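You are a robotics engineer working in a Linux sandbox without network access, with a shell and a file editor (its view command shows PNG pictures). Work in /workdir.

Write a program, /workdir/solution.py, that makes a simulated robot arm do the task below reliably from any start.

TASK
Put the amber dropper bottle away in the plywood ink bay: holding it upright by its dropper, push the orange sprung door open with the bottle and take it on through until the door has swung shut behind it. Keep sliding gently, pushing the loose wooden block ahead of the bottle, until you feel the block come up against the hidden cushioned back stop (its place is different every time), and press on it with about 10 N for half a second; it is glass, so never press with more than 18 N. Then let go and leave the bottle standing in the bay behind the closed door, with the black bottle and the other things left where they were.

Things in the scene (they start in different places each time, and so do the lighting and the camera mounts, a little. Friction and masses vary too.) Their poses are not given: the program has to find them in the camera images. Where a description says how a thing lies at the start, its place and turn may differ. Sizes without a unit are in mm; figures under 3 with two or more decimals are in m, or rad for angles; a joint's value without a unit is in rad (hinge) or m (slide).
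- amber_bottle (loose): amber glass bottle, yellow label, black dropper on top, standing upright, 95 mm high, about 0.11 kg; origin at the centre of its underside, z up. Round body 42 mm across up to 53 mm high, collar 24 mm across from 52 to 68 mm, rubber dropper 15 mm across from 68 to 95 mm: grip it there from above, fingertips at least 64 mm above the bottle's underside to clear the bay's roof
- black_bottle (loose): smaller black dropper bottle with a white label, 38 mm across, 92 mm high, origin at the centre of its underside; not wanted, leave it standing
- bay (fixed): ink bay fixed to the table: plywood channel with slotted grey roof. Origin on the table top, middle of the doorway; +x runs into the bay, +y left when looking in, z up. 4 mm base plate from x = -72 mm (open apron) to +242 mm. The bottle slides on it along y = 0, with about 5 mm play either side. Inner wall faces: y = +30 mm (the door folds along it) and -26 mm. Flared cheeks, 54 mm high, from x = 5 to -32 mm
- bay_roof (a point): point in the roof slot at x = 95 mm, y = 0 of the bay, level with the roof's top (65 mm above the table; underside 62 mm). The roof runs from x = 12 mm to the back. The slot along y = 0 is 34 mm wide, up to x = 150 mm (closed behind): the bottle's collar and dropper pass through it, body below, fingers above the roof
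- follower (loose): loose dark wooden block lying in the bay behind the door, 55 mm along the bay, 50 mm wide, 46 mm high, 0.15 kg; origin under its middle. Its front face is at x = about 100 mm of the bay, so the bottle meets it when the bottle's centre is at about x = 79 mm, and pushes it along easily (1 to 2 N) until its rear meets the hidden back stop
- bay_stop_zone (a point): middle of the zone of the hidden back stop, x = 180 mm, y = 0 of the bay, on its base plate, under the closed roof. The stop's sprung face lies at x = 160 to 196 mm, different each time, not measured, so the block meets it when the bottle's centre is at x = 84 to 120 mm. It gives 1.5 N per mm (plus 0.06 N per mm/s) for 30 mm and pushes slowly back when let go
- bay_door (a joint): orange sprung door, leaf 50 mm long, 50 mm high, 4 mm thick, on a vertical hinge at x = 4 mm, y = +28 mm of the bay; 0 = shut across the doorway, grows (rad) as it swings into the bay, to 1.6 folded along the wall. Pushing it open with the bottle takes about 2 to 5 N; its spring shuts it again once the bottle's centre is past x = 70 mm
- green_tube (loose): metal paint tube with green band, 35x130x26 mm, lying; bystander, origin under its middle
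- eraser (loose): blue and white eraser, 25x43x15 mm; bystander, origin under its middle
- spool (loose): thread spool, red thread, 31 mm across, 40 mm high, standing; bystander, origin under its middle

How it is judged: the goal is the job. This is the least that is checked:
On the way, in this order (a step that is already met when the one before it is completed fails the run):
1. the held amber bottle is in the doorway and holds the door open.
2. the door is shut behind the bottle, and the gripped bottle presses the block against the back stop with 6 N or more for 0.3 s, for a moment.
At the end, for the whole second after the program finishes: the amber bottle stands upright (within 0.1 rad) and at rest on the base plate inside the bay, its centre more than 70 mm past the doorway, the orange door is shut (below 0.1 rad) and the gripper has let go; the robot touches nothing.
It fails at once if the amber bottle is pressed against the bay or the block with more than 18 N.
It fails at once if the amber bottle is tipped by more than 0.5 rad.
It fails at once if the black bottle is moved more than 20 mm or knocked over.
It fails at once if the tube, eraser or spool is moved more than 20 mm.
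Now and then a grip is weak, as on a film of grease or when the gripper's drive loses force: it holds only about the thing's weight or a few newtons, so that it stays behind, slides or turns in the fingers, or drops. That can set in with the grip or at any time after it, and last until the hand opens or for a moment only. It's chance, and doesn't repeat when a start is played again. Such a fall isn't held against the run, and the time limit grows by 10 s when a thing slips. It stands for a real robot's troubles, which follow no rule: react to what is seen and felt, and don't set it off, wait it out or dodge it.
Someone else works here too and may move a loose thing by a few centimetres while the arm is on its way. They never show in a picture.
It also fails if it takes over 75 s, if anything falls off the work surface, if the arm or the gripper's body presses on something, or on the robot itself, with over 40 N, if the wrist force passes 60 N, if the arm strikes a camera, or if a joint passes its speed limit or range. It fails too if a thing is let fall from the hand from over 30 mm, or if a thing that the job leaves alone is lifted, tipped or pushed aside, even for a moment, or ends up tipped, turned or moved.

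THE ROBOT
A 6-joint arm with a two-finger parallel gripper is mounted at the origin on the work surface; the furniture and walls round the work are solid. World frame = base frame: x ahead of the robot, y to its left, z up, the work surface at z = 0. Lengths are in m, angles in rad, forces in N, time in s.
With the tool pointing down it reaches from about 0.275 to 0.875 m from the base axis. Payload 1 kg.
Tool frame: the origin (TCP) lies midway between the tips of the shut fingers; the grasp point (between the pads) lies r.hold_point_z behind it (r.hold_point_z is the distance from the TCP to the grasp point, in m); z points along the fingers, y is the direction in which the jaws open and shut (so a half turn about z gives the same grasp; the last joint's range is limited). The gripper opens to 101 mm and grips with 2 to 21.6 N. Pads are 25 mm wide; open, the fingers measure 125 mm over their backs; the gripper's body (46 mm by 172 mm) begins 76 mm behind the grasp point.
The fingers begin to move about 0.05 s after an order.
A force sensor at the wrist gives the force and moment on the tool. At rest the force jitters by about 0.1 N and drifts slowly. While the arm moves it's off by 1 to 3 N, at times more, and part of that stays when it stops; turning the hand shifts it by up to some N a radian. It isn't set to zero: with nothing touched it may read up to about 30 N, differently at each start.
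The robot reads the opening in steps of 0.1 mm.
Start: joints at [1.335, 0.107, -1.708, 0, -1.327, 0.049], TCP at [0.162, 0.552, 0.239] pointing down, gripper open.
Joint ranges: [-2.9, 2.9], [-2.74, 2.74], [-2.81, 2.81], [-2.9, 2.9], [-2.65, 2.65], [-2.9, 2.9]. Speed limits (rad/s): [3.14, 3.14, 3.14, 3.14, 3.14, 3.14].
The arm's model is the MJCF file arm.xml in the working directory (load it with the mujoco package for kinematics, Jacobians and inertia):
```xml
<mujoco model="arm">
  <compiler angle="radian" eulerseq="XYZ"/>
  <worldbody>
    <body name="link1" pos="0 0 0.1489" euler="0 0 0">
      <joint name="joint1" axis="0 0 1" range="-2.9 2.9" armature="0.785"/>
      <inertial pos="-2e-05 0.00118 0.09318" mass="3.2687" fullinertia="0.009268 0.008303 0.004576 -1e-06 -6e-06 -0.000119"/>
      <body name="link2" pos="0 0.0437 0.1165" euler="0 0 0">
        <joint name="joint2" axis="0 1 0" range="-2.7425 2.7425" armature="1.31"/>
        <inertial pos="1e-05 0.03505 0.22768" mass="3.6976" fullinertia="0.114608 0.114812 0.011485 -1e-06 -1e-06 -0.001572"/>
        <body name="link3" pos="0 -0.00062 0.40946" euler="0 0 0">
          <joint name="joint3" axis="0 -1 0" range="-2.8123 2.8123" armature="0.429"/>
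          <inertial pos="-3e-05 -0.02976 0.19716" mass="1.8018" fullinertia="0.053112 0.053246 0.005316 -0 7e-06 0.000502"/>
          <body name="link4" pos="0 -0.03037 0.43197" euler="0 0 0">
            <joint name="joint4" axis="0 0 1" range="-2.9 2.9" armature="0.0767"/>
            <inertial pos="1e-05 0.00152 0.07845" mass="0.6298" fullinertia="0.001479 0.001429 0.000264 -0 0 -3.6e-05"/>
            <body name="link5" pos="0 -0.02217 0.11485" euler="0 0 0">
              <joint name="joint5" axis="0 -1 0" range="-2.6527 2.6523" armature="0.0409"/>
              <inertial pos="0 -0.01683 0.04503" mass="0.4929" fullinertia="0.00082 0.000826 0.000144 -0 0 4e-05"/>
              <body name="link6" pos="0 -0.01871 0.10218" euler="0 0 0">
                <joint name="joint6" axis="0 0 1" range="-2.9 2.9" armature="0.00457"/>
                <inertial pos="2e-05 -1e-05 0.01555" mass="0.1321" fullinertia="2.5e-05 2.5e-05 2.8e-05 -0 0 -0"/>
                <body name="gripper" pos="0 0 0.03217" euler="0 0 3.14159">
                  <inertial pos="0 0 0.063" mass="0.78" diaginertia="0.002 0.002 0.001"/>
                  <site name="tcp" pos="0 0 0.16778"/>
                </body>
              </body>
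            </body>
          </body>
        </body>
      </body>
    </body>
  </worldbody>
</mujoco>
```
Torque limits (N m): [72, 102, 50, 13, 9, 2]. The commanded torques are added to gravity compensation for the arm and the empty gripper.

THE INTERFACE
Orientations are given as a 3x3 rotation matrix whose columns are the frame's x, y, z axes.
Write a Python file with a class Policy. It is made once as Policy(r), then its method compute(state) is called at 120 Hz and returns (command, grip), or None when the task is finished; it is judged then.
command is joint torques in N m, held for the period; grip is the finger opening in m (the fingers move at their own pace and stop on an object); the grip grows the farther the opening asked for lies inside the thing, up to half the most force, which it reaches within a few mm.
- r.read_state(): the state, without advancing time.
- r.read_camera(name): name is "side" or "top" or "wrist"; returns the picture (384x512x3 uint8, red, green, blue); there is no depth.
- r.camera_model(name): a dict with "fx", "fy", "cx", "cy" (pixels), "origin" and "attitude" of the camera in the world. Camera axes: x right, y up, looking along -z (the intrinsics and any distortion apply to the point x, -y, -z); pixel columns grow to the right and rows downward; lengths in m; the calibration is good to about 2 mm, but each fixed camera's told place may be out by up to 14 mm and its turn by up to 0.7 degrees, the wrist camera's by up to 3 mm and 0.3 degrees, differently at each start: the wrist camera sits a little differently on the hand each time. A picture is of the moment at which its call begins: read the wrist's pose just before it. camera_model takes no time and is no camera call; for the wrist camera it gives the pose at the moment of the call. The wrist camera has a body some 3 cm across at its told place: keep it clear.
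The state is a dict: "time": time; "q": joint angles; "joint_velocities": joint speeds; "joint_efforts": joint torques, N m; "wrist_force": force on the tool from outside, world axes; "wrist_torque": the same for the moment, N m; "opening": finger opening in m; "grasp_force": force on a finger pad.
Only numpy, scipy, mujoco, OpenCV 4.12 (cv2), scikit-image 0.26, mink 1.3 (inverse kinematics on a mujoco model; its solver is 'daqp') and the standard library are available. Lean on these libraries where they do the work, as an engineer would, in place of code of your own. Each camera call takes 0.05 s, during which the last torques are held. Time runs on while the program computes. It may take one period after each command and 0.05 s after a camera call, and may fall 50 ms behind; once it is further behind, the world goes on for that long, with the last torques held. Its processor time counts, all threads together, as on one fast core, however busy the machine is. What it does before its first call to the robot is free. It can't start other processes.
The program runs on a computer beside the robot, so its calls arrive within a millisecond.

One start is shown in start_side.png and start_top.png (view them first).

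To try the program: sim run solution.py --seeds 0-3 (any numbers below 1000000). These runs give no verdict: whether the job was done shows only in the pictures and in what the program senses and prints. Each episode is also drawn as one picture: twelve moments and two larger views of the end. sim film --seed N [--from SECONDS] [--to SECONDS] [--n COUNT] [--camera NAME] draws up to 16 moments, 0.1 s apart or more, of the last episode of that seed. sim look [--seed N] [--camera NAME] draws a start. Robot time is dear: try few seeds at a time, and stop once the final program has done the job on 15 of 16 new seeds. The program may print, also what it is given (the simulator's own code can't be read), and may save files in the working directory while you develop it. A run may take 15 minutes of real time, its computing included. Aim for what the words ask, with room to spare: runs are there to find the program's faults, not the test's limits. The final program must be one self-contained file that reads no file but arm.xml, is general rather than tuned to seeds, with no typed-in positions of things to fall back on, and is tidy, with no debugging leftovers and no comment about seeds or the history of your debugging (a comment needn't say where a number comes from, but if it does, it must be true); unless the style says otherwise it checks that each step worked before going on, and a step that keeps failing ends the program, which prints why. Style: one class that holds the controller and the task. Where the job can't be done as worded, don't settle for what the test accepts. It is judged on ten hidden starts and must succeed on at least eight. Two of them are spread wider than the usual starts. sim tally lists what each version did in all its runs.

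View /workdir/start_side.png

View /workdir/start_top.png

```bash
cd /workdir; ls -la; cat arm.xml | head -5; sim --help; sim run --help; sim look --help; sim film --help; nproc; python -V
```

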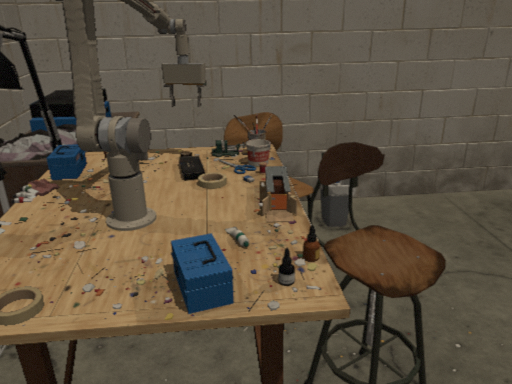

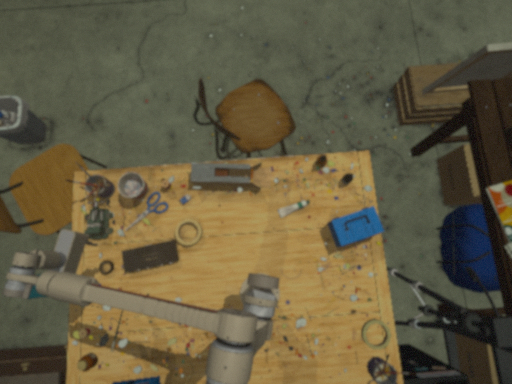

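```text
total 596
drwxr-xr-x  3 agent agent   4096 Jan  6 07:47 .
drwxr-xr-x 23 root  root    4096 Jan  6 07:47 ..
-rw-r--r--  1 agent agent   2086 Jan  1  1970 arm.xml
drwxr-xr-x  2 agent agent   4096 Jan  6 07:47 pics
-rw-r--r--  1 agent agent 293012 Jan  1  1970 start_side.png
-rw-r--r--  1 agent agent 299002 Jan  1  1970 start_top.png
<mujoco model="arm">
  <compiler angle="radian" eulerseq="XYZ"/>
  <worldbody>
    <body name="link1" pos="0 0 0.1489" euler="0 0 0">
      <joint name="joint1" axis="0 0 1" range="-2.9 2.9" armature="0.785"/>
usage: sim [-h] {run,look,film,tally} ...

positional arguments:
  {run,look,film,tally}

options:
  -h, --help            show this help message and exit
usage: sim run [-h] [--seeds SEEDS] [--film] program

positional arguments:
  program

options:
  -h, --help     show this help message and exit
  --seeds SEEDS
  --film
usage: sim look [-h] [--seed SEED] [--camera CAMERA]

options:
  -h, --help       show this help message and exit
  --seed SEED
  --camera CAMERA
usage: sim film [-h] [--seed SEED] [--from START] [--to STOP] [--n N]
                [--camera CAMERA]

options:
  -h, --help       show this help message and exit
  --seed SEED
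  --from START
  --to STOP
  --n N
  --camera CAMERA
4
Python 3.13.15
```

```bash
cd /workdir; for s in 0 1 2 3 4 5; do sim look --seed $s --camera top; sim look --seed $s --camera side; done; sim look --seed 0 --camera wrist; ls pics; sim tally
```

```text
picture: /workdir/pics/look_1.png
picture: /workdir/pics/look_2.png
picture: /workdir/pics/look_3.png
picture: /workdir/pics/look_4.png
picture: /workdir/pics/look_5.png
picture: /workdir/pics/look_6.png
picture: /workdir/pics/look_7.png
picture: /workdir/pics/look_8.png
picture: /workdir/pics/look_9.png
picture: /workdir/pics/look_10.png
picture: /workdir/pics/look_11.png
picture: /workdir/pics/look_12.png
picture: /workdir/pics/look_13.png
look_1.png
look_10.png
look_11.png
look_12.png
look_13.png
look_2.png
look_3.png
look_4.png
look_5.png
look_6.png
look_7.png
look_8.png
look_9.png
no runs yet
```

```bash
cd /workdir; cat > /tmp/m.py <<E
import cv2,numpy as np
T=[cv2.imread(f'pics/look_{i}.png') for i in range(1,13,2)]
S=[cv2.imread(f'pics/look_{i}.png') for i in range(2,13,2)]
print(T[0].shape)
def g(L,sl,k):
    L=[cv2.resize(a[sl],None,fx=k,fy=k,interpolation=cv2.INTER_CUBIC) for a in L]
    return np.vstack([np.hstack(L[i:i+2]) for i in range(0,6,2)])
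cv2.imwrite('/tmp/t.png',g(T,np.s_[120:280,130:410],3))
cv2.imwrite('/tmp/s.png',g(S,np.s_[140:320,130:400],3))
E
python /tmp/m.py
```

View /tmp/t.png

View /tmp/s.png

View /workdir/pics/look_13.png

```text
(384, 512, 3)
```

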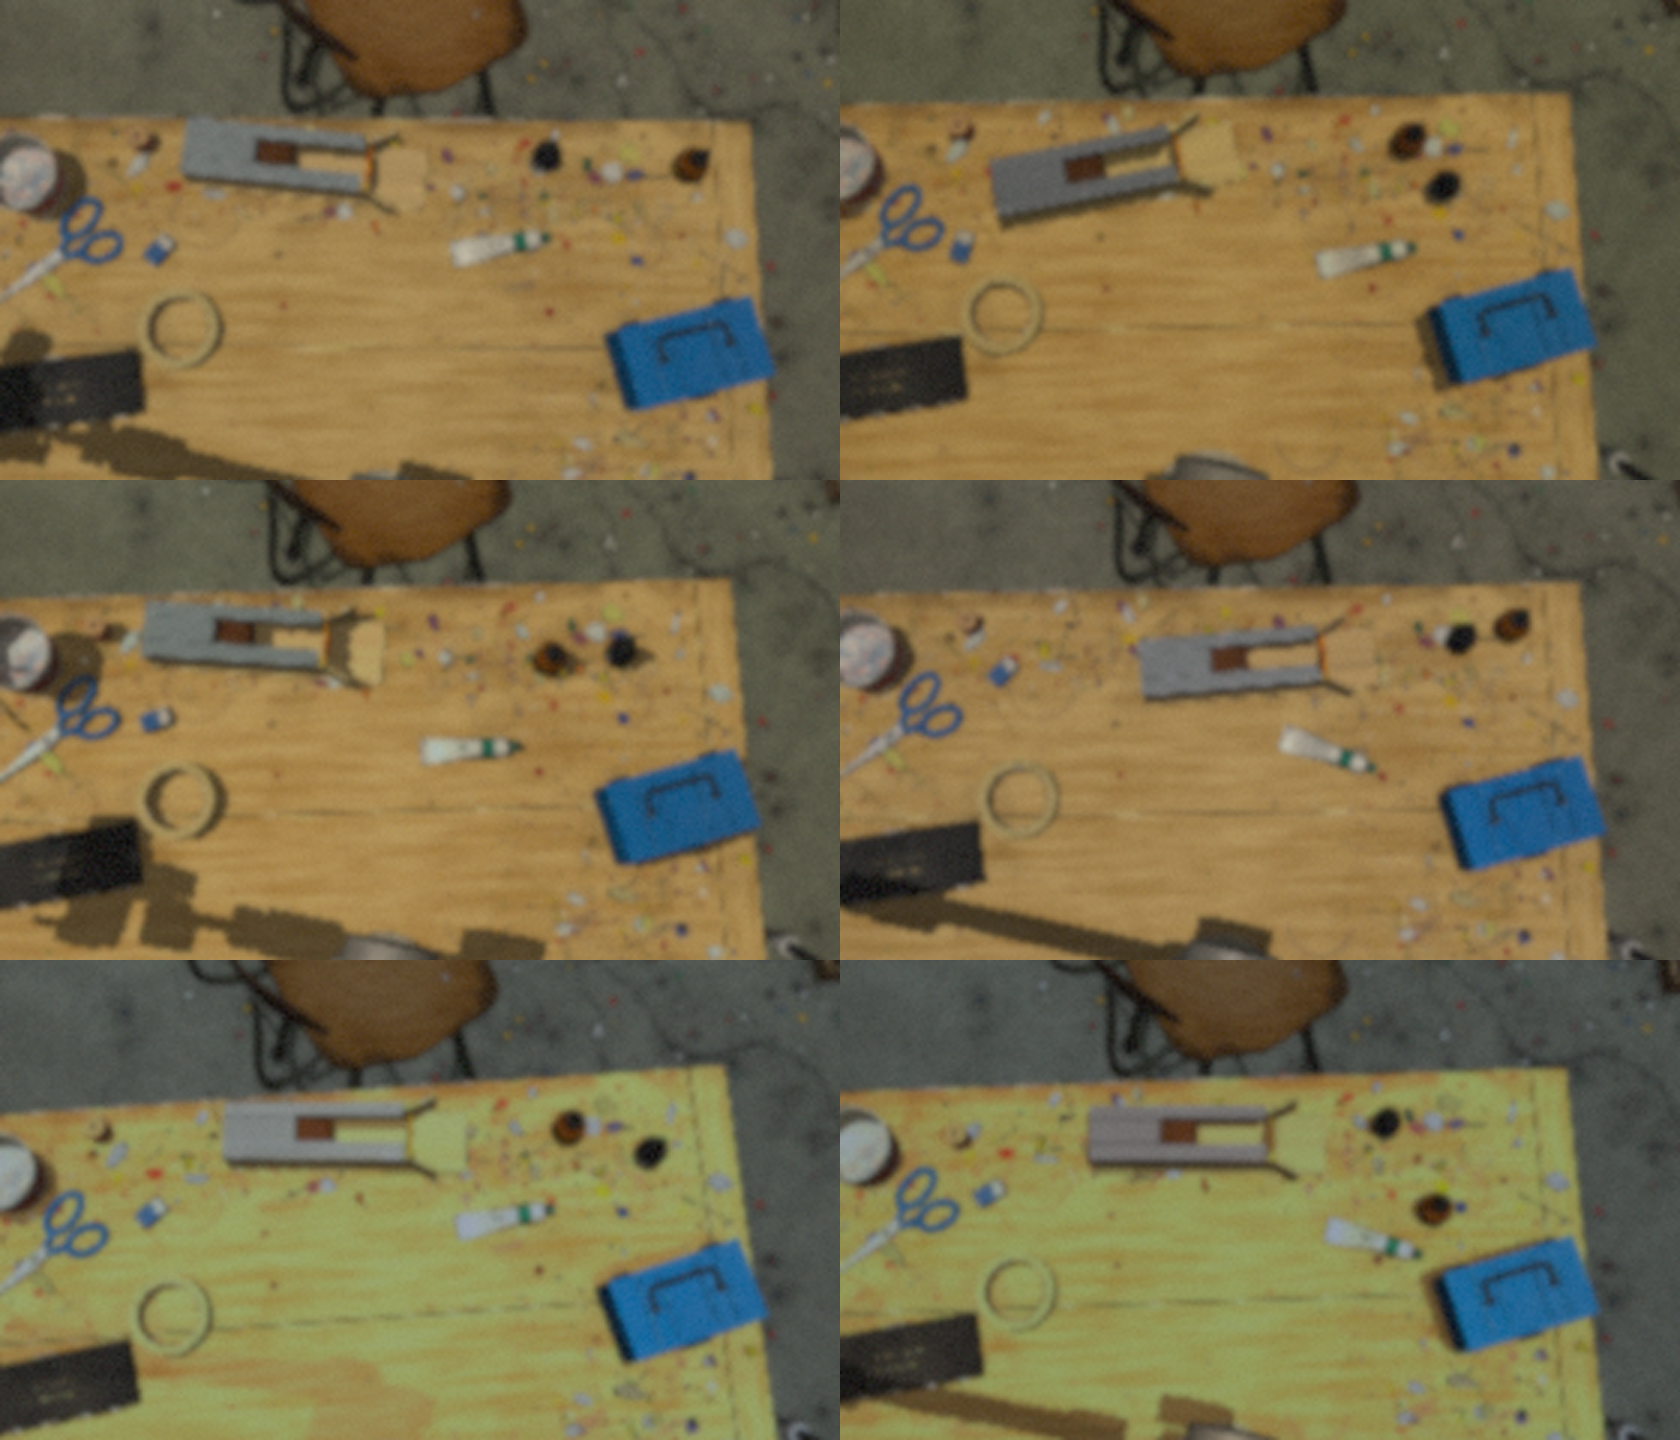

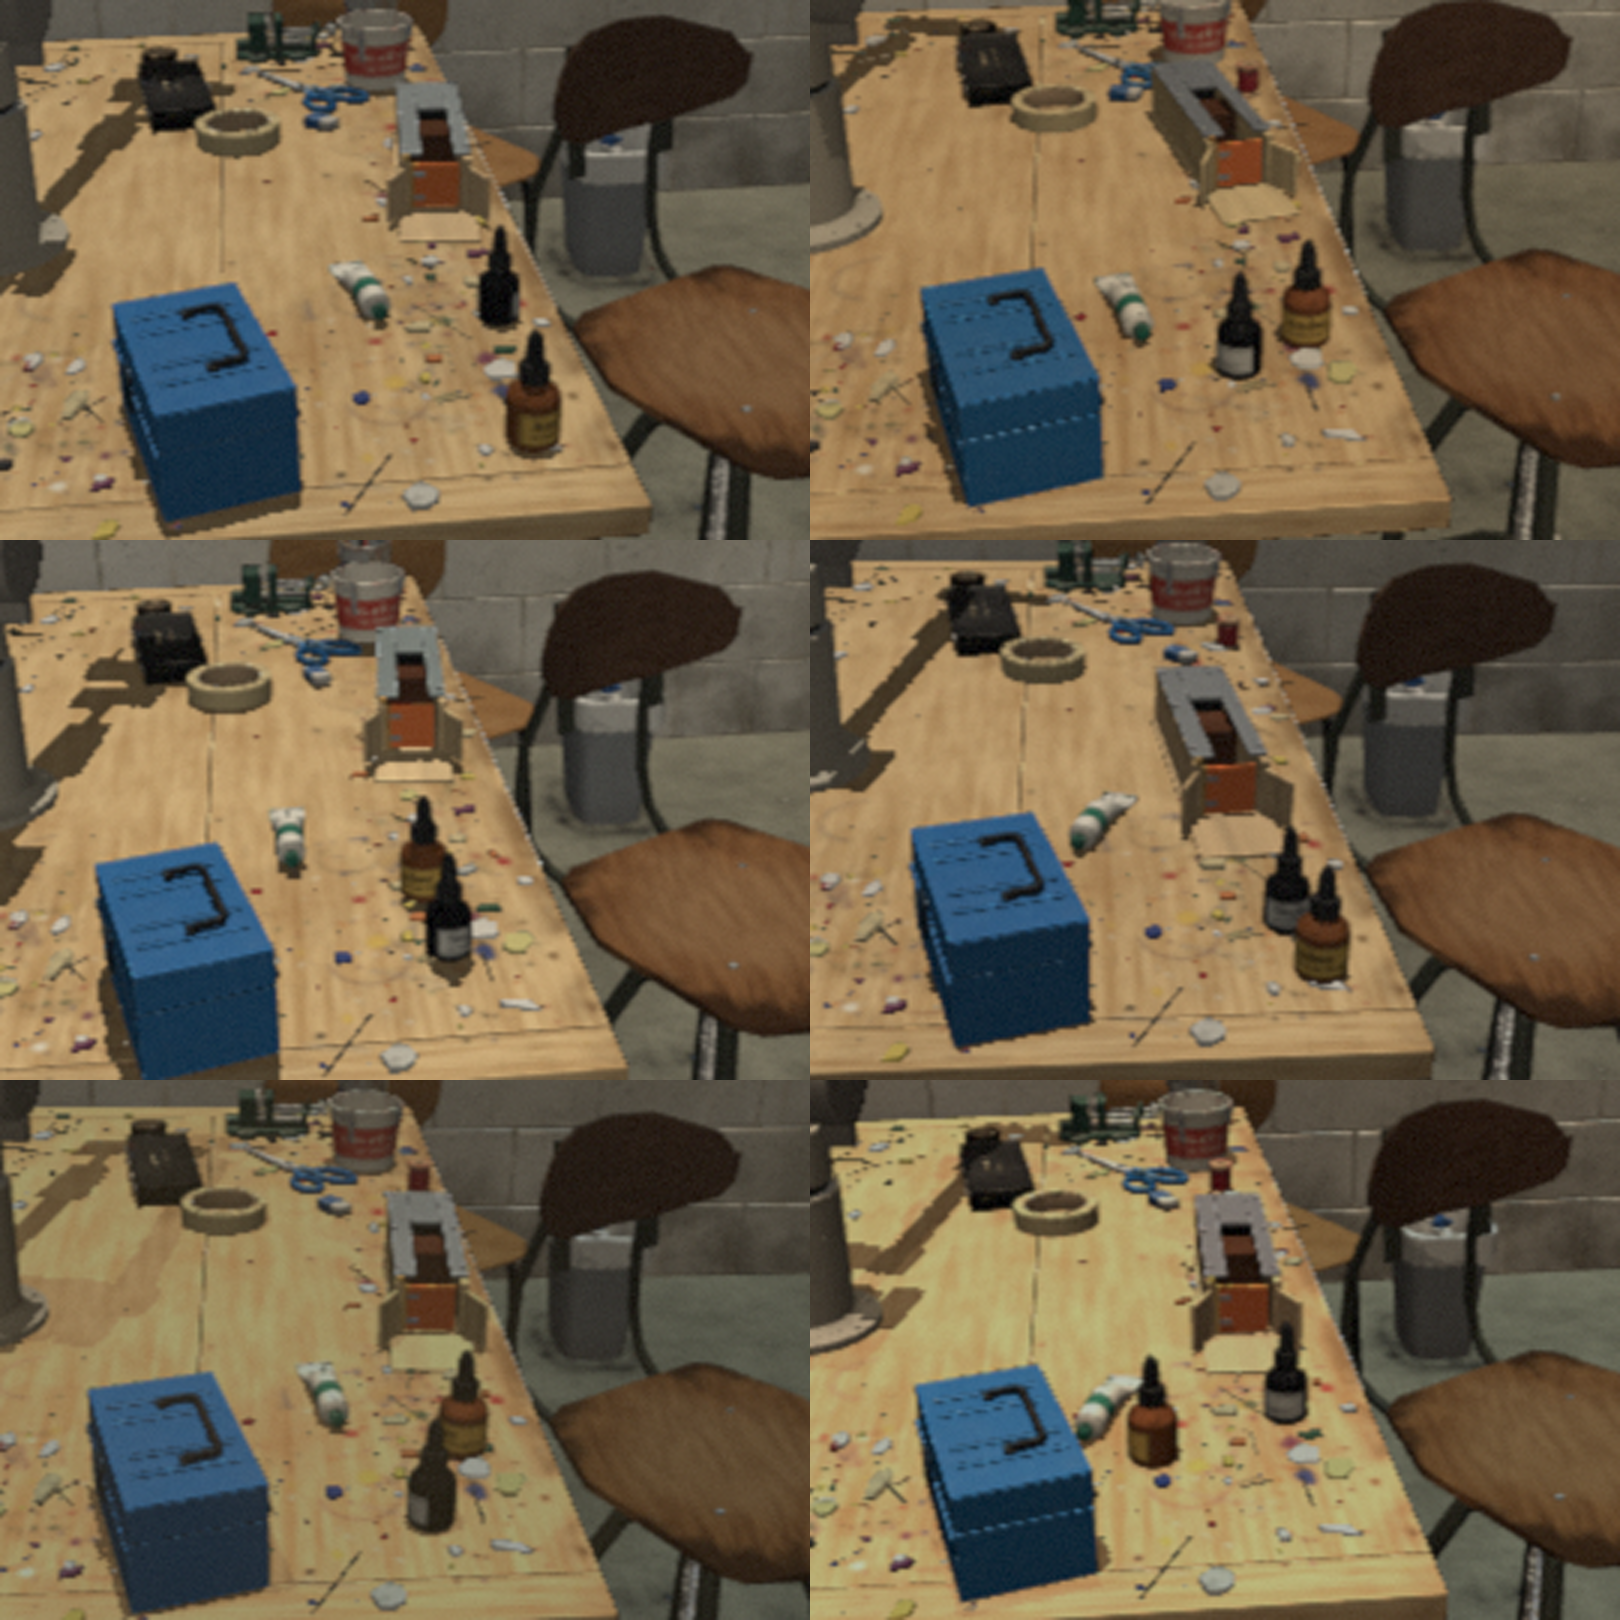

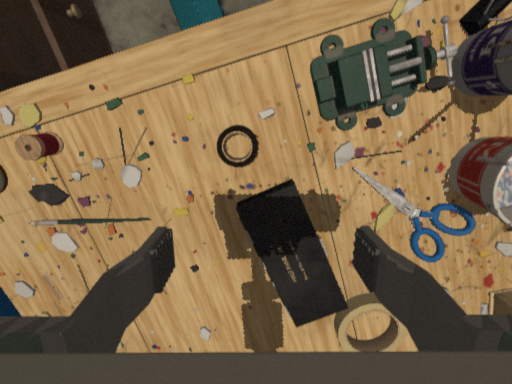

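```bash
cd /workdir; mkdir -p dev data; cat > dev/probe.py <<E
import numpy as np, pickle, os, glob
class Policy:
    def __init__(s,r): s.r=r
    def compute(s,st):
        r=s.r
        d={'st':st,'hold':r.hold_point_z}
        for c in ('top','side','wrist'):
            d[c]=(r.camera_model(c),r.read_camera(c))
        n=len(glob.glob('data/start_*.pkl'))
        pickle.dump(d,open('data/start_%d_%d.pkl'%(n,int(abs(st['wrist_force'][0])*1e4)),'wb'))
        np.set_printoptions(precision=4,suppress=True)
        print(st,r.hold_point_z,[a for a in dir(r) if a[0]!='_'])
        for c in ('top','side','wrist'): print(c,d[c][0])
        return None
E
sim run dev/probe.py --seeds 0-1; ls data pics
```

```text
seed 0: ran (1.45 s)
  peaks (forces smoothed over 0.04 s; joint_speed as a share of its limit): {'wrist_N': 1.9, 'joint_speed': 0.04}
  printed:
    {'time': 0.0, 'q': array([ 1.335 ,  0.1159, -1.7213,  0.0025, -1.3267,  0.049 ]), 'joint_velocities': array([ 0.0005, -0.0003, -0.001 , -0.0004, -0.0008, -0.    ]), 'joint_efforts': array([  0.0277, -16.3556,  13.6456,  -0.6528,  -0.0385,   0.0136]), 'wrist_force': array([  3.4519,   6.5321, -10.9347]), 'wrist_torque': array([ 0.1745, -0.2106, -0.0699]), 'grasp_force': 0.0, 'opening': 0.100793} 0.0115 ['IKError', 'camera_model', 'hold_point_z', 'read_camera', 'read_state']
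    top {'fx': 347.8878478211424, 'fy': 347.8878478211424, 'cx': 256.755403546509, 'cy': 190.01620710357645, 'origin': array([0.1493, 0.0038, 1.3616]), 'attitude': array([[-0.0031,  0.9814, -0.1919],
           [-1.    , -0.0027,  0.0023],
           [ 0.0018,  0.1919,  0.9814]])}
    side {'fx': 434.0234721204828, 'fy': 434.0234721204828, 'cx': 251.9860427277985, 'cy': 195.68602724751256, 'origin': array([ 0.272 , -1.2291,  0.5651]), 'attitude': array([[ 0.9948,  0.062 , -0.0804],
           [-0.0979,  0.3742, -0.9222],
           [-0.0271,  0.9253,  0.3784]])}
    wrist {'fx': 284.91964672909785, 'fy': 284.91964672909785, 'cx': 257.4769917261902, 'cy': 190.99360797925794, 'origin': array([0.1785, 0.6177, 0.371 ]), 'attitude': array([[ 0.9595,  0.2687,  0.0841],
           [-0.2815,  0.918 ,  0.2794],
           [-0.0021, -0.2918,  0.9565]])}
seed 1: ran (1.45 s)
  peaks (forces smoothed over 0.04 s; joint_speed as a share of its limit): {'wrist_N': 1.9, 'joint_speed': 0.04}
  printed:
    {'time': 0.0, 'q': array([ 1.335 ,  0.1159, -1.7213,  0.0025, -1.3267,  0.049 ]), 'joint_velocities': array([-0.0002,  0.0002, -0.0008, -0.    ,  0.001 ,  0.0008]), 'joint_efforts': array([  0.0351, -16.4004,  13.6624,  -0.6477,  -0.0008,   0.0318]), 'wrist_force': array([ 0.9444, -6.3003, -2.8216]), 'wrist_torque': array([-0.0664,  0.0252, -0.0674]), 'grasp_force': 0.0, 'opening': 0.100793} 0.0115 ['IKError', 'camera_model', 'hold_point_z', 'read_camera', 'read_state']
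    top {'fx': 347.8878478211424, 'fy': 347.8878478211424, 'cx': 256.755403546509, 'cy': 190.01620710357645, 'origin': array([ 0.1392, -0.0039,  1.3508]), 'attitude': array([[-0.0188,  0.9855, -0.1685],
           [-0.9998, -0.0188,  0.0014],
           [-0.0018,  0.1685,  0.9857]])}
    side {'fx': 434.0234721204828, 'fy': 434.0234721204828, 'cx': 251.9860427277985, 'cy': 195.68602724751256, 'origin': array([ 0.2898, -1.2249,  0.5893]), 'attitude': array([[ 0.9963,  0.0468, -0.0716],
           [-0.0845,  0.4105, -0.9079],
           [-0.0131,  0.9107,  0.4129]])}
    wrist {'fx': 284.91964672909785, 'fy': 284.91964672909785, 'cx': 257.4769917261902, 'cy': 190.99360797925794, 'origin': array([0.1785, 0.6177, 0.371 ]), 'attitude': array([[ 0.9595,  0.2687,  0.0841],
           [-0.2815,  0.918 ,  0.2794],
           [-0.0021, -0.2918,  0.9565]])}
2 run
data:
start_0_34519.pkl
start_1_9444.pkl

pics:
look_1.png
look_10.png
look_11.png
look_12.png
look_13.png
look_2.png
look_3.png
look_4.png
look_5.png
look_6.png
look_7.png
look_8.png
look_9.png
```

```bash
cd /workdir; mkdir -p data/top; for s in $(seq 0 39); do p=$(sim look --seed $s --camera top | awk '{print $2}'); mv $p data/top/$s.png; done
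cat > /tmp/m.py <<E
import cv2,numpy as np
L=[cv2.resize(cv2.imread(f'data/top/{i}.png')[130:250,140:400],None,fx=1.5,fy=1.5,interpolation=cv2.INTER_CUBIC) for i in range(40)]
cv2.imwrite('/tmp/t.png',np.vstack([np.hstack(L[i:i+5]) for i in range(0,40,5)]))
E
python /tmp/m.py
```

View /tmp/t.png

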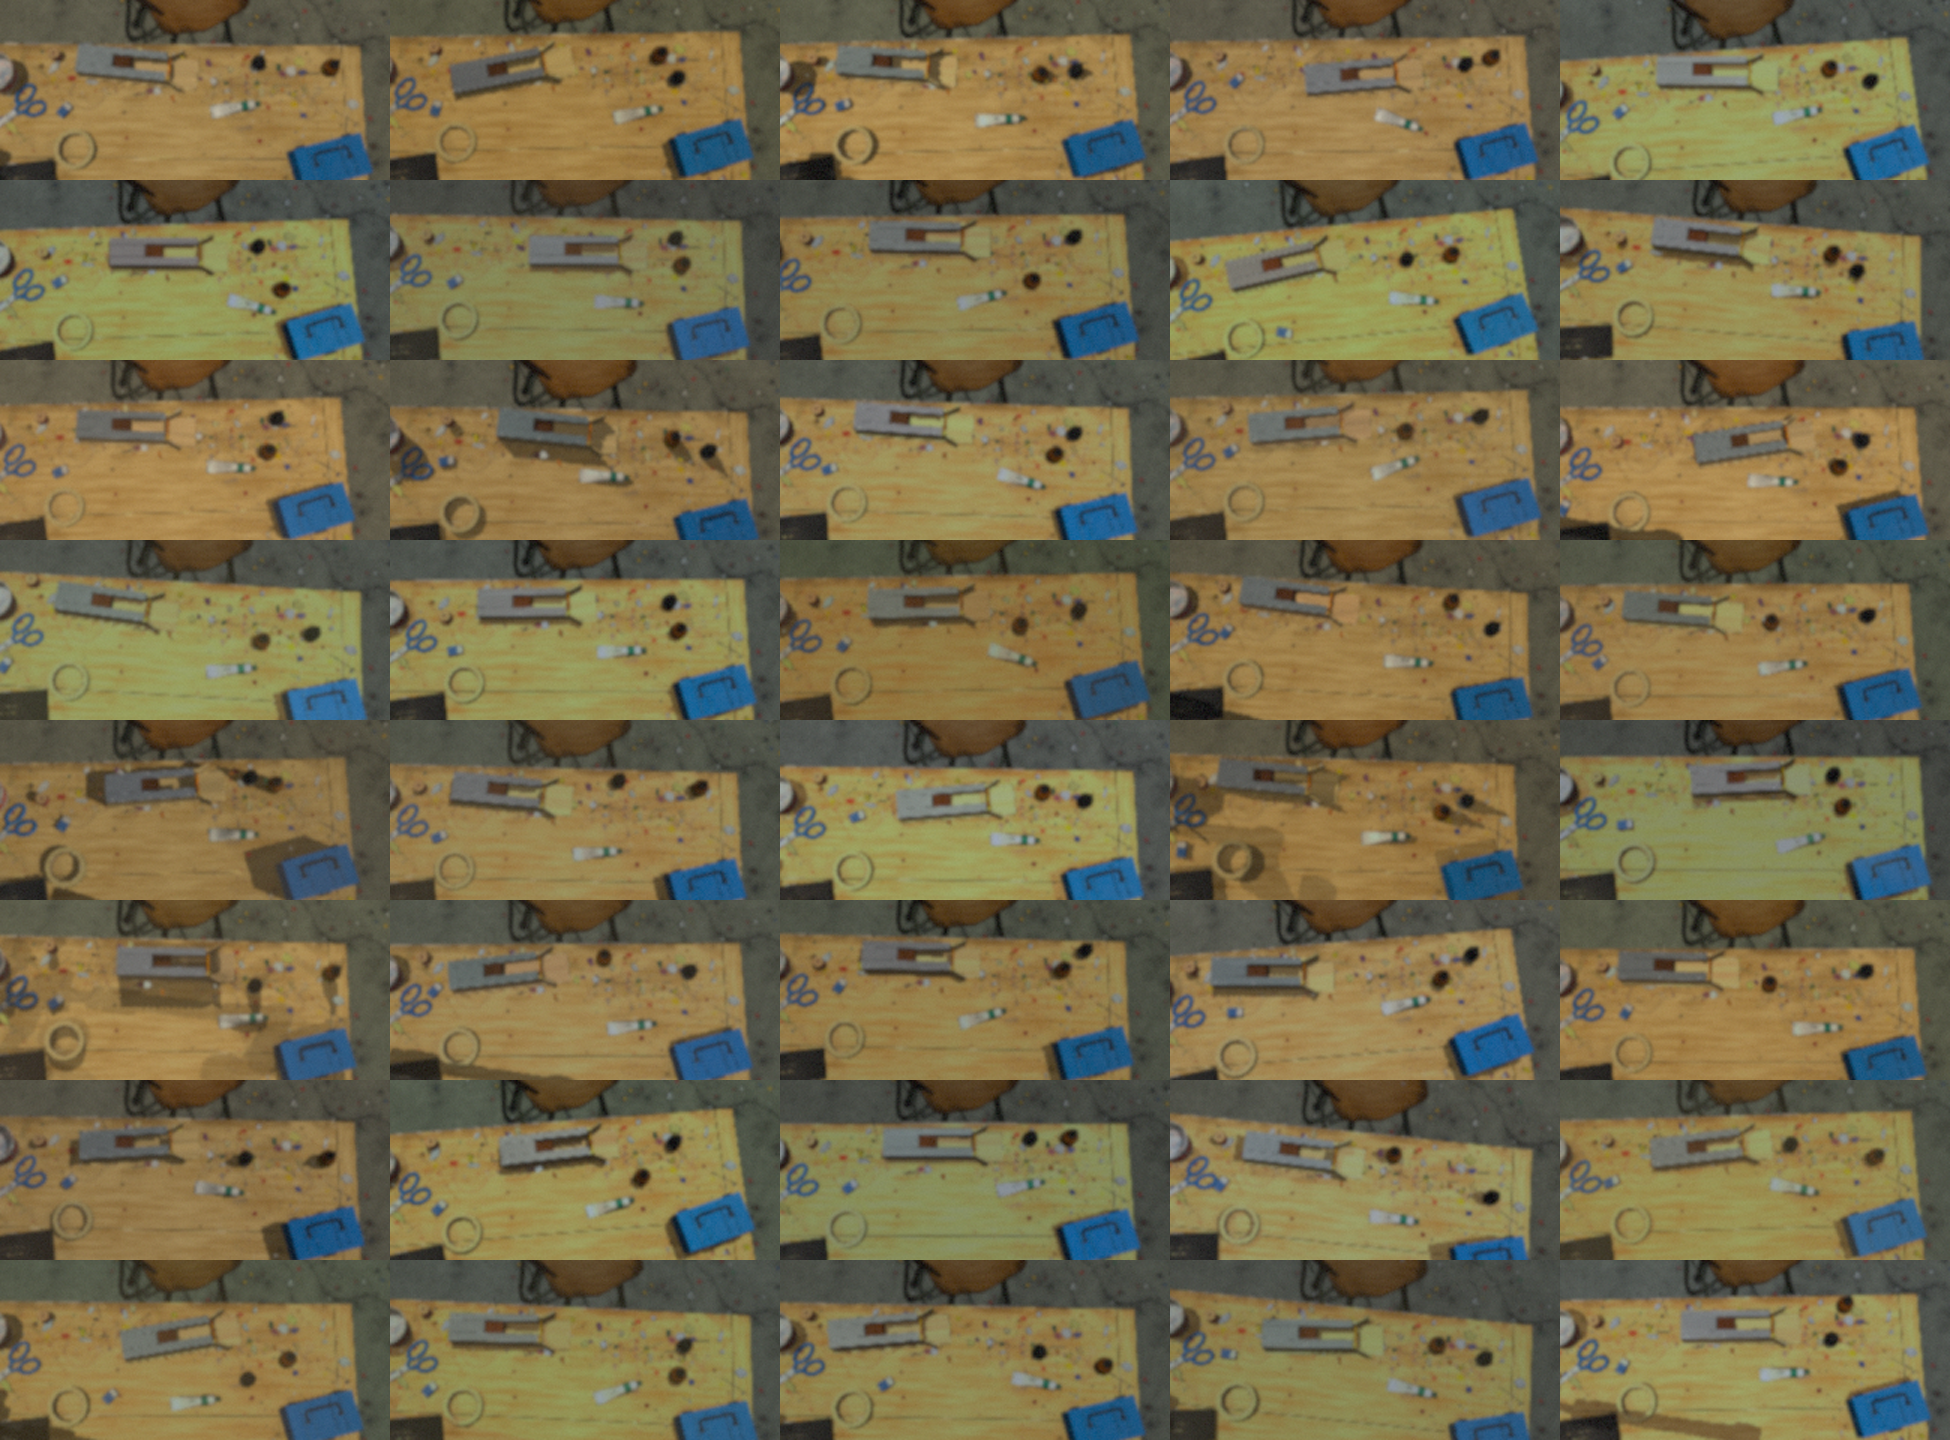

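```bash
cd /workdir; cat > dev/coarse.py <<'E'
import cv2,numpy as np,pickle,time
def project(cam,P):
    c=(P-cam['origin'])@cam['attitude']
    return np.stack([cam['cx']-cam['fx']*c[...,0]/c[...,2],cam['cy']+cam['fy']*c[...,1]/c[...,2]],-1)
def rectify(img,cam,z,corner,shape,step):
    g=np.array([[0,0],[100,0],[100,100],[0,100]],np.float32)
    px=project(cam,np.c_[corner+g*step,np.full(4,z)])
    H=cv2.getPerspectiveTransform(g,px.astype(np.float32))
    return cv2.warpPerspective(img,H,shape,flags=cv2.INTER_LINEAR|cv2.WARP_INVERSE_MAP,borderMode=cv2.BORDER_REPLICATE)
def warm(img):
    f=img.astype(np.float32); return (f[...,0]-f[...,2])/(f.sum(-1)+30)
def bay(img,cam):
    step=.004;corner=np.array([-.1,-.8]);shape=(250,400)
    w=np.clip(rectify(warm(img),cam,.065,corner,shape,step),0.03,.17)/.14
    u,v=np.meshgrid(*[np.arange(-40,41)*step]*2)
    best=[]
    for yaw in np.arange(0,2*np.pi,np.pi/30):
        x=u*np.cos(yaw)+v*np.sin(yaw)+.12;y=np.abs(-u*np.sin(yaw)+v*np.cos(yaw))
        slot=(x>.0)&(x<.146)&(y<.013)
        roof=(x>.014)&(x<.24)&(y<.031)&~((x<.154)&(y<.02))
        rim=(x>-.03)&(x<.26)&(y<.055)&~((x>.006)&(x<.248)&(y<.04))
        k=.5*slot/slot.sum()+.5*rim/rim.sum()-roof/roof.sum()
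        s=cv2.filter2D(w,-1,k.astype(np.float32))
        _,m,_,l=cv2.minMaxLoc(s)
        best.append((m,*(corner+np.array(l)*step-.12*np.array([np.cos(yaw),np.sin(yaw)])),yaw))
    return np.array(sorted(best)[::-1])
def bottles(img,cam):
    step=.004;corner=np.array([-.1,-.8]);shape=(250,400)
    f=rectify(img,cam,.05,corner,shape,step).astype(np.float32)
    L=np.log(f[...,1]+10)
    from skimage.morphology import disk
    from skimage.feature import peak_local_max
    k=disk(4).astype(np.float32);inner=cv2.filter2D(L,-1,k/k.sum())
    ring=[]
    for a in np.arange(12)*np.pi/6:
        ring.append(np.roll(cv2.blur(L,(3,3)),(int(round(8.5*np.sin(a))),int(round(8.5*np.cos(a)))),(0,1)))
    s=np.sort(ring,0)[4]-inner
    pk=peak_local_max(s,5,num_peaks=6)
    k=disk(5).astype(np.float32);red=cv2.filter2D((f[...,0]-f[...,1])/(f.sum(-1)+30),-1,k/k.sum())
    return np.array([[s[i,j],red[i,j],*(corner+np.array([j,i])*step)] for i,j in pk])
if __name__=='__main__':
    np.set_printoptions(precision=3,suppress=True,linewidth=200)
    cam=pickle.load(open('data/start_0_34519.pkl','rb'))['top'][0]
    for i in range(40):
        img=cv2.imread(f'data/top/{i}.png')[...,::-1]
        t=time.time();b=bay(img,cam);far=b[np.abs(b[:,3]-b[0,3])>.5][0]
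        print(i,b[0],round(far[0],2),'|',*bottles(img,cam)[:4],round(time.time()-t,2))
E
python dev/coarse.py
```

```text
0 [0.883 0.463 0.013 1.466] 0.62 | [ 1.07   0.037  0.476 -0.212] [ 0.942  0.059  0.508 -0.66 ] [ 0.915  0.135  0.464 -0.4  ] [0.683 0.101 0.484 0.144] 0.58
1 [0.946 0.481 0.055 1.78 ] 0.59 | [ 1.205  0.034  0.436 -0.284] [ 1.076  0.051  0.556 -0.64 ] [ 1.067  0.12   0.504 -0.244] [0.75  0.054 0.872 0.216] 0.33
2 [0.87  0.476 0.064 1.571] 0.62 | [ 1.157  0.033  0.456 -0.308] [ 0.991  0.053  0.548 -0.648] [ 0.863  0.123  0.448 -0.22 ] [0.723 0.034 0.86  0.204] 0.34
3 [ 0.957  0.457 -0.135  1.676] 0.62 | [ 1.169  0.04   0.472 -0.312] [ 1.024  0.045  0.544 -0.66 ] [ 0.962  0.127  0.492 -0.376] [0.703 0.027 0.448 0.56 ] 0.32
4 [ 0.718  0.456 -0.04   1.571] 0.55 | [ 1.33   0.008  0.432 -0.348] [ 1.126  0.036  0.552 -0.636] [ 1.023  0.118  0.464 -0.244] [0.777 0.035 0.392 0.576] 0.33
5 [ 0.813  0.452 -0.072  1.571] 0.57 | [ 1.229  0.02   0.468 -0.212] [ 1.135  0.115  0.356 -0.268] [ 1.135  0.027  0.536 -0.64 ] [0.894 0.036 0.424 0.56 ] 0.33
6 [ 0.775  0.456 -0.144  1.571] 0.54 | [ 0.804  0.017  0.488 -0.284] [ 0.754  0.075  0.42  -0.296] [ 0.751  0.024  0.52  -0.652] [ 0.678  0.009 -0.068  0.588] 0.34
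7 [ 0.837  0.492 -0.02   1.571] 0.6 | [ 1.306  0.014  0.496 -0.308] [ 1.083  0.121  0.38  -0.196] [ 1.05   0.023  0.548 -0.62 ] [0.812 0.032 0.452 0.608] 0.33
8 [0.818 0.445 0.063 1.78 ] 0.58 | [ 1.2    0.032  0.436 -0.156] [ 1.11   0.043  0.576 -0.624] [ 0.948  0.131  0.448 -0.272] [0.817 0.034 0.384 0.572] 0.33
9 [ 0.79   0.479 -0.023  1.466] 0.6 | [ 1.264  0.03   0.404 -0.308] [ 1.113  0.036  0.46  -0.668] [ 1.044  0.122  0.448 -0.248] [0.717 0.034 0.496 0.536] 0.34
10 [0.936 0.468 0.012 1.571] 0.59 | [ 1.035  0.036  0.488 -0.264] [ 1.002  0.049  0.54  -0.616] [ 0.844  0.112  0.404 -0.236] [ 0.599  0.011 -0.012 -0.616] 0.33
11 [ 0.845  0.451 -0.067  1.466] 0.62 | [ 1.168  0.033  0.4   -0.364] [ 0.947  0.059  0.484 -0.656] [ 0.854  0.123  0.436 -0.272] [0.724 0.05  0.808 0.18 ] 0.32
12 [0.699 0.475 0.021 1.466] 0.61 | [ 1.227  0.026  0.448 -0.304] [ 1.105  0.034  0.5   -0.64 ] [ 1.053  0.119  0.396 -0.252] [0.851 0.033 0.468 0.568] 0.34
13 [0.921 0.485 0.005 1.676] 0.59 | [ 0.953  0.046  0.496 -0.352] [ 0.775  0.032  0.56  -0.672] [ 0.722  0.097  0.456 -0.156] [0.598 0.034 0.872 0.196] 0.34
14 [ 0.946  0.453 -0.133  1.78 ] 0.64 | [ 1.236  0.027  0.432 -0.32 ] [ 1.075  0.067  0.5   -0.656] [ 0.968  0.124  0.364 -0.26 ] [ 0.679  0.009 -0.036 -0.6  ] 0.34
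15 [0.784 0.467 0.065 1.466] 0.54 | [ 0.9    0.007  0.396 -0.348] [ 0.895  0.023  0.476 -0.668] [ 0.753  0.067  0.376 -0.216] [ 0.657  0.025 -0.076  0.768] 0.35
16 [ 0.795  0.48  -0.012  1.571] 0.59 | [ 1.319  0.017  0.48  -0.268] [ 1.116  0.024  0.528 -0.656] [ 1.085  0.116  0.404 -0.288] [0.834 0.03  0.452 0.552] 0.35
17 [ 0.888  0.48  -0.016  1.571] 0.6 | [ 0.841  0.028  0.552 -0.656] [ 0.838  0.057  0.456 -0.316] [ 0.693  0.112  0.42  -0.164] [0.628 0.011 0.872 0.2  ] 0.35
18 [0.867 0.483 0.029 1.466] 0.6 | [ 1.166  0.037  0.408 -0.372] [ 1.008  0.049  0.476 -0.664] [ 0.825  0.122  0.48  -0.272] [ 0.729  0.058 -0.072  0.74 ] 0.33
19 [0.836 0.451 0.049 1.466] 0.59 | [ 1.283  0.037  0.444 -0.34 ] [ 1.094  0.028  0.516 -0.644] [ 0.841  0.103  0.428 -0.092] [ 0.672 -0.011 -0.012 -0.584] 0.34
20 [ 0.883  0.485 -0.059  1.676] 0.6 | [ 0.917  0.028  0.488 -0.192] [ 0.737  0.036  0.54  -0.624] [ 0.707  0.089  0.472 -0.252] [0.61  0.099 0.476 0.068] 0.32
21 [0.801 0.443 0.049 1.466] 0.59 | [ 1.148  0.038  0.492 -0.636] [ 1.007  0.095  0.464 -0.348] [ 0.865  0.059  0.484 -0.136] [ 0.64  -0.011 -0.032 -0.564] 0.34
22 [ 0.731  0.441 -0.087  1.676] 0.57 | [ 1.322  0.018  0.432 -0.332] [ 1.075  0.048  0.504 -0.652] [ 0.965  0.129  0.452 -0.224] [0.813 0.042 0.144 0.496] 0.34
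23 [0.903 0.479 0.085 1.466] 0.59 | [ 0.932  0.036  0.432 -0.312] [ 0.806  0.072  0.508 -0.624] [ 0.751  0.132  0.4   -0.248] [0.693 0.052 0.872 0.196] 0.33
24 [ 0.753  0.501 -0.123  1.676] 0.54 | [ 1.37   0.012  0.5   -0.252] [ 1.095  0.113  0.412 -0.272] [ 1.042  0.021  0.54  -0.668] [0.84  0.013 0.272 0.664] 0.31
25 [ 0.855  0.48  -0.092  1.571] 0.6 | [ 0.758  0.031  0.512 -0.624] [ 0.748  0.097  0.448 -0.4  ] [ 0.702  0.054  0.416 -0.204] [0.619 0.075 0.488 0.044] 0.31
26 [0.885 0.473 0.057 1.676] 0.62 | [ 0.961  0.039  0.456 -0.32 ] [ 0.858  0.026  0.516 -0.652] [ 0.723  0.106  0.496 -0.1  ] [0.687 0.026 0.44  0.568] 0.31
27 [0.815 0.492 0.    1.571] 0.62 | [ 1.171  0.029  0.508 -0.332] [ 1.111  0.029  0.516 -0.628] [ 1.063  0.111  0.46  -0.276] [0.725 0.031 0.476 0.576] 0.33
28 [0.817 0.452 0.104 1.571] 0.62 | [ 1.353  0.023  0.5   -0.328] [ 1.058  0.042  0.572 -0.624] [ 1.057  0.116  0.436 -0.244] [0.695 0.026 0.392 0.596] 0.32
29 [0.865 0.468 0.06  1.571] 0.6 | [ 1.212  0.033  0.456 -0.336] [ 1.064  0.04   0.504 -0.652] [ 0.901  0.123  0.42  -0.084] [0.692 0.047 0.768 0.192] 0.32
30 [0.89  0.489 0.005 1.676] 0.59 | [ 1.099  0.103  0.436 -0.388] [ 1.083  0.047  0.436 -0.176] [ 1.062  0.031  0.512 -0.652] [ 0.677  0.002 -0.012 -0.584] 0.31
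31 [ 0.866  0.481 -0.071  1.676] 0.61 | [ 1.316  0.019  0.48  -0.28 ] [ 1.168  0.107  0.388 -0.192] [ 1.138  0.017  0.564 -0.62 ] [0.719 0.099 0.476 0.06 ] 0.3
32 [ 0.681  0.476 -0.052  1.571] 0.52 | [ 1.19   0.007  0.488 -0.192] [ 1.101  0.017  0.52  -0.632] [ 1.08   0.104  0.492 -0.296] [0.901 0.017 0.444 0.58 ] 0.3
33 [0.779 0.443 0.021 1.466] 0.55 | [ 1.378  0.029  0.332 -0.368] [ 1.089  0.039  0.432 -0.672] [ 1.014  0.106  0.444 -0.124] [ 0.653  0.02  -0.056  0.616] 0.31
34 [ 0.867  0.477 -0.023  1.676] 0.6 | [ 0.805  0.022  0.56  -0.652] [ 0.748  0.077  0.44  -0.36 ] [ 0.736  0.041  0.472 -0.144] [0.549 0.084 0.468 0.108] 0.32
35 [ 0.935  0.465 -0.101  1.78 ] 0.63 | [ 0.839  0.023  0.516 -0.644] [ 0.686  0.058  0.332 -0.18 ] [ 0.668  0.09   0.384 -0.284] [ 0.552  0.032 -0.068  0.124] 0.32
36 [0.881 0.464 0.06  1.571] 0.58 | [ 0.834  0.084  0.34  -0.28 ] [ 0.83   0.029  0.416 -0.304] [ 0.825  0.022  0.468 -0.664] [0.658 0.028 0.832 0.152] 0.3
37 [0.836 0.469 0.085 1.676] 0.61 | [ 1.157  0.022  0.4   -0.212] [ 1.062  0.041  0.504 -0.648] [ 0.987  0.112  0.364 -0.38 ] [0.865 0.03  0.448 0.56 ] 0.29
38 [ 0.741  0.448 -0.028  1.571] 0.57 | [ 0.921  0.019  0.384 -0.356] [ 0.807  0.017  0.436 -0.672] [ 0.78   0.094  0.416 -0.236] [0.668 0.03  0.492 0.556] 0.3
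39 [ 0.786  0.472 -0.1    1.571] 0.58 | [ 1.153  0.028  0.436 -0.244] [ 1.079  0.046  0.548 -0.668] [ 0.916  0.13   0.524 -0.284] [0.8   0.028 0.448 0.552] 0.3
```

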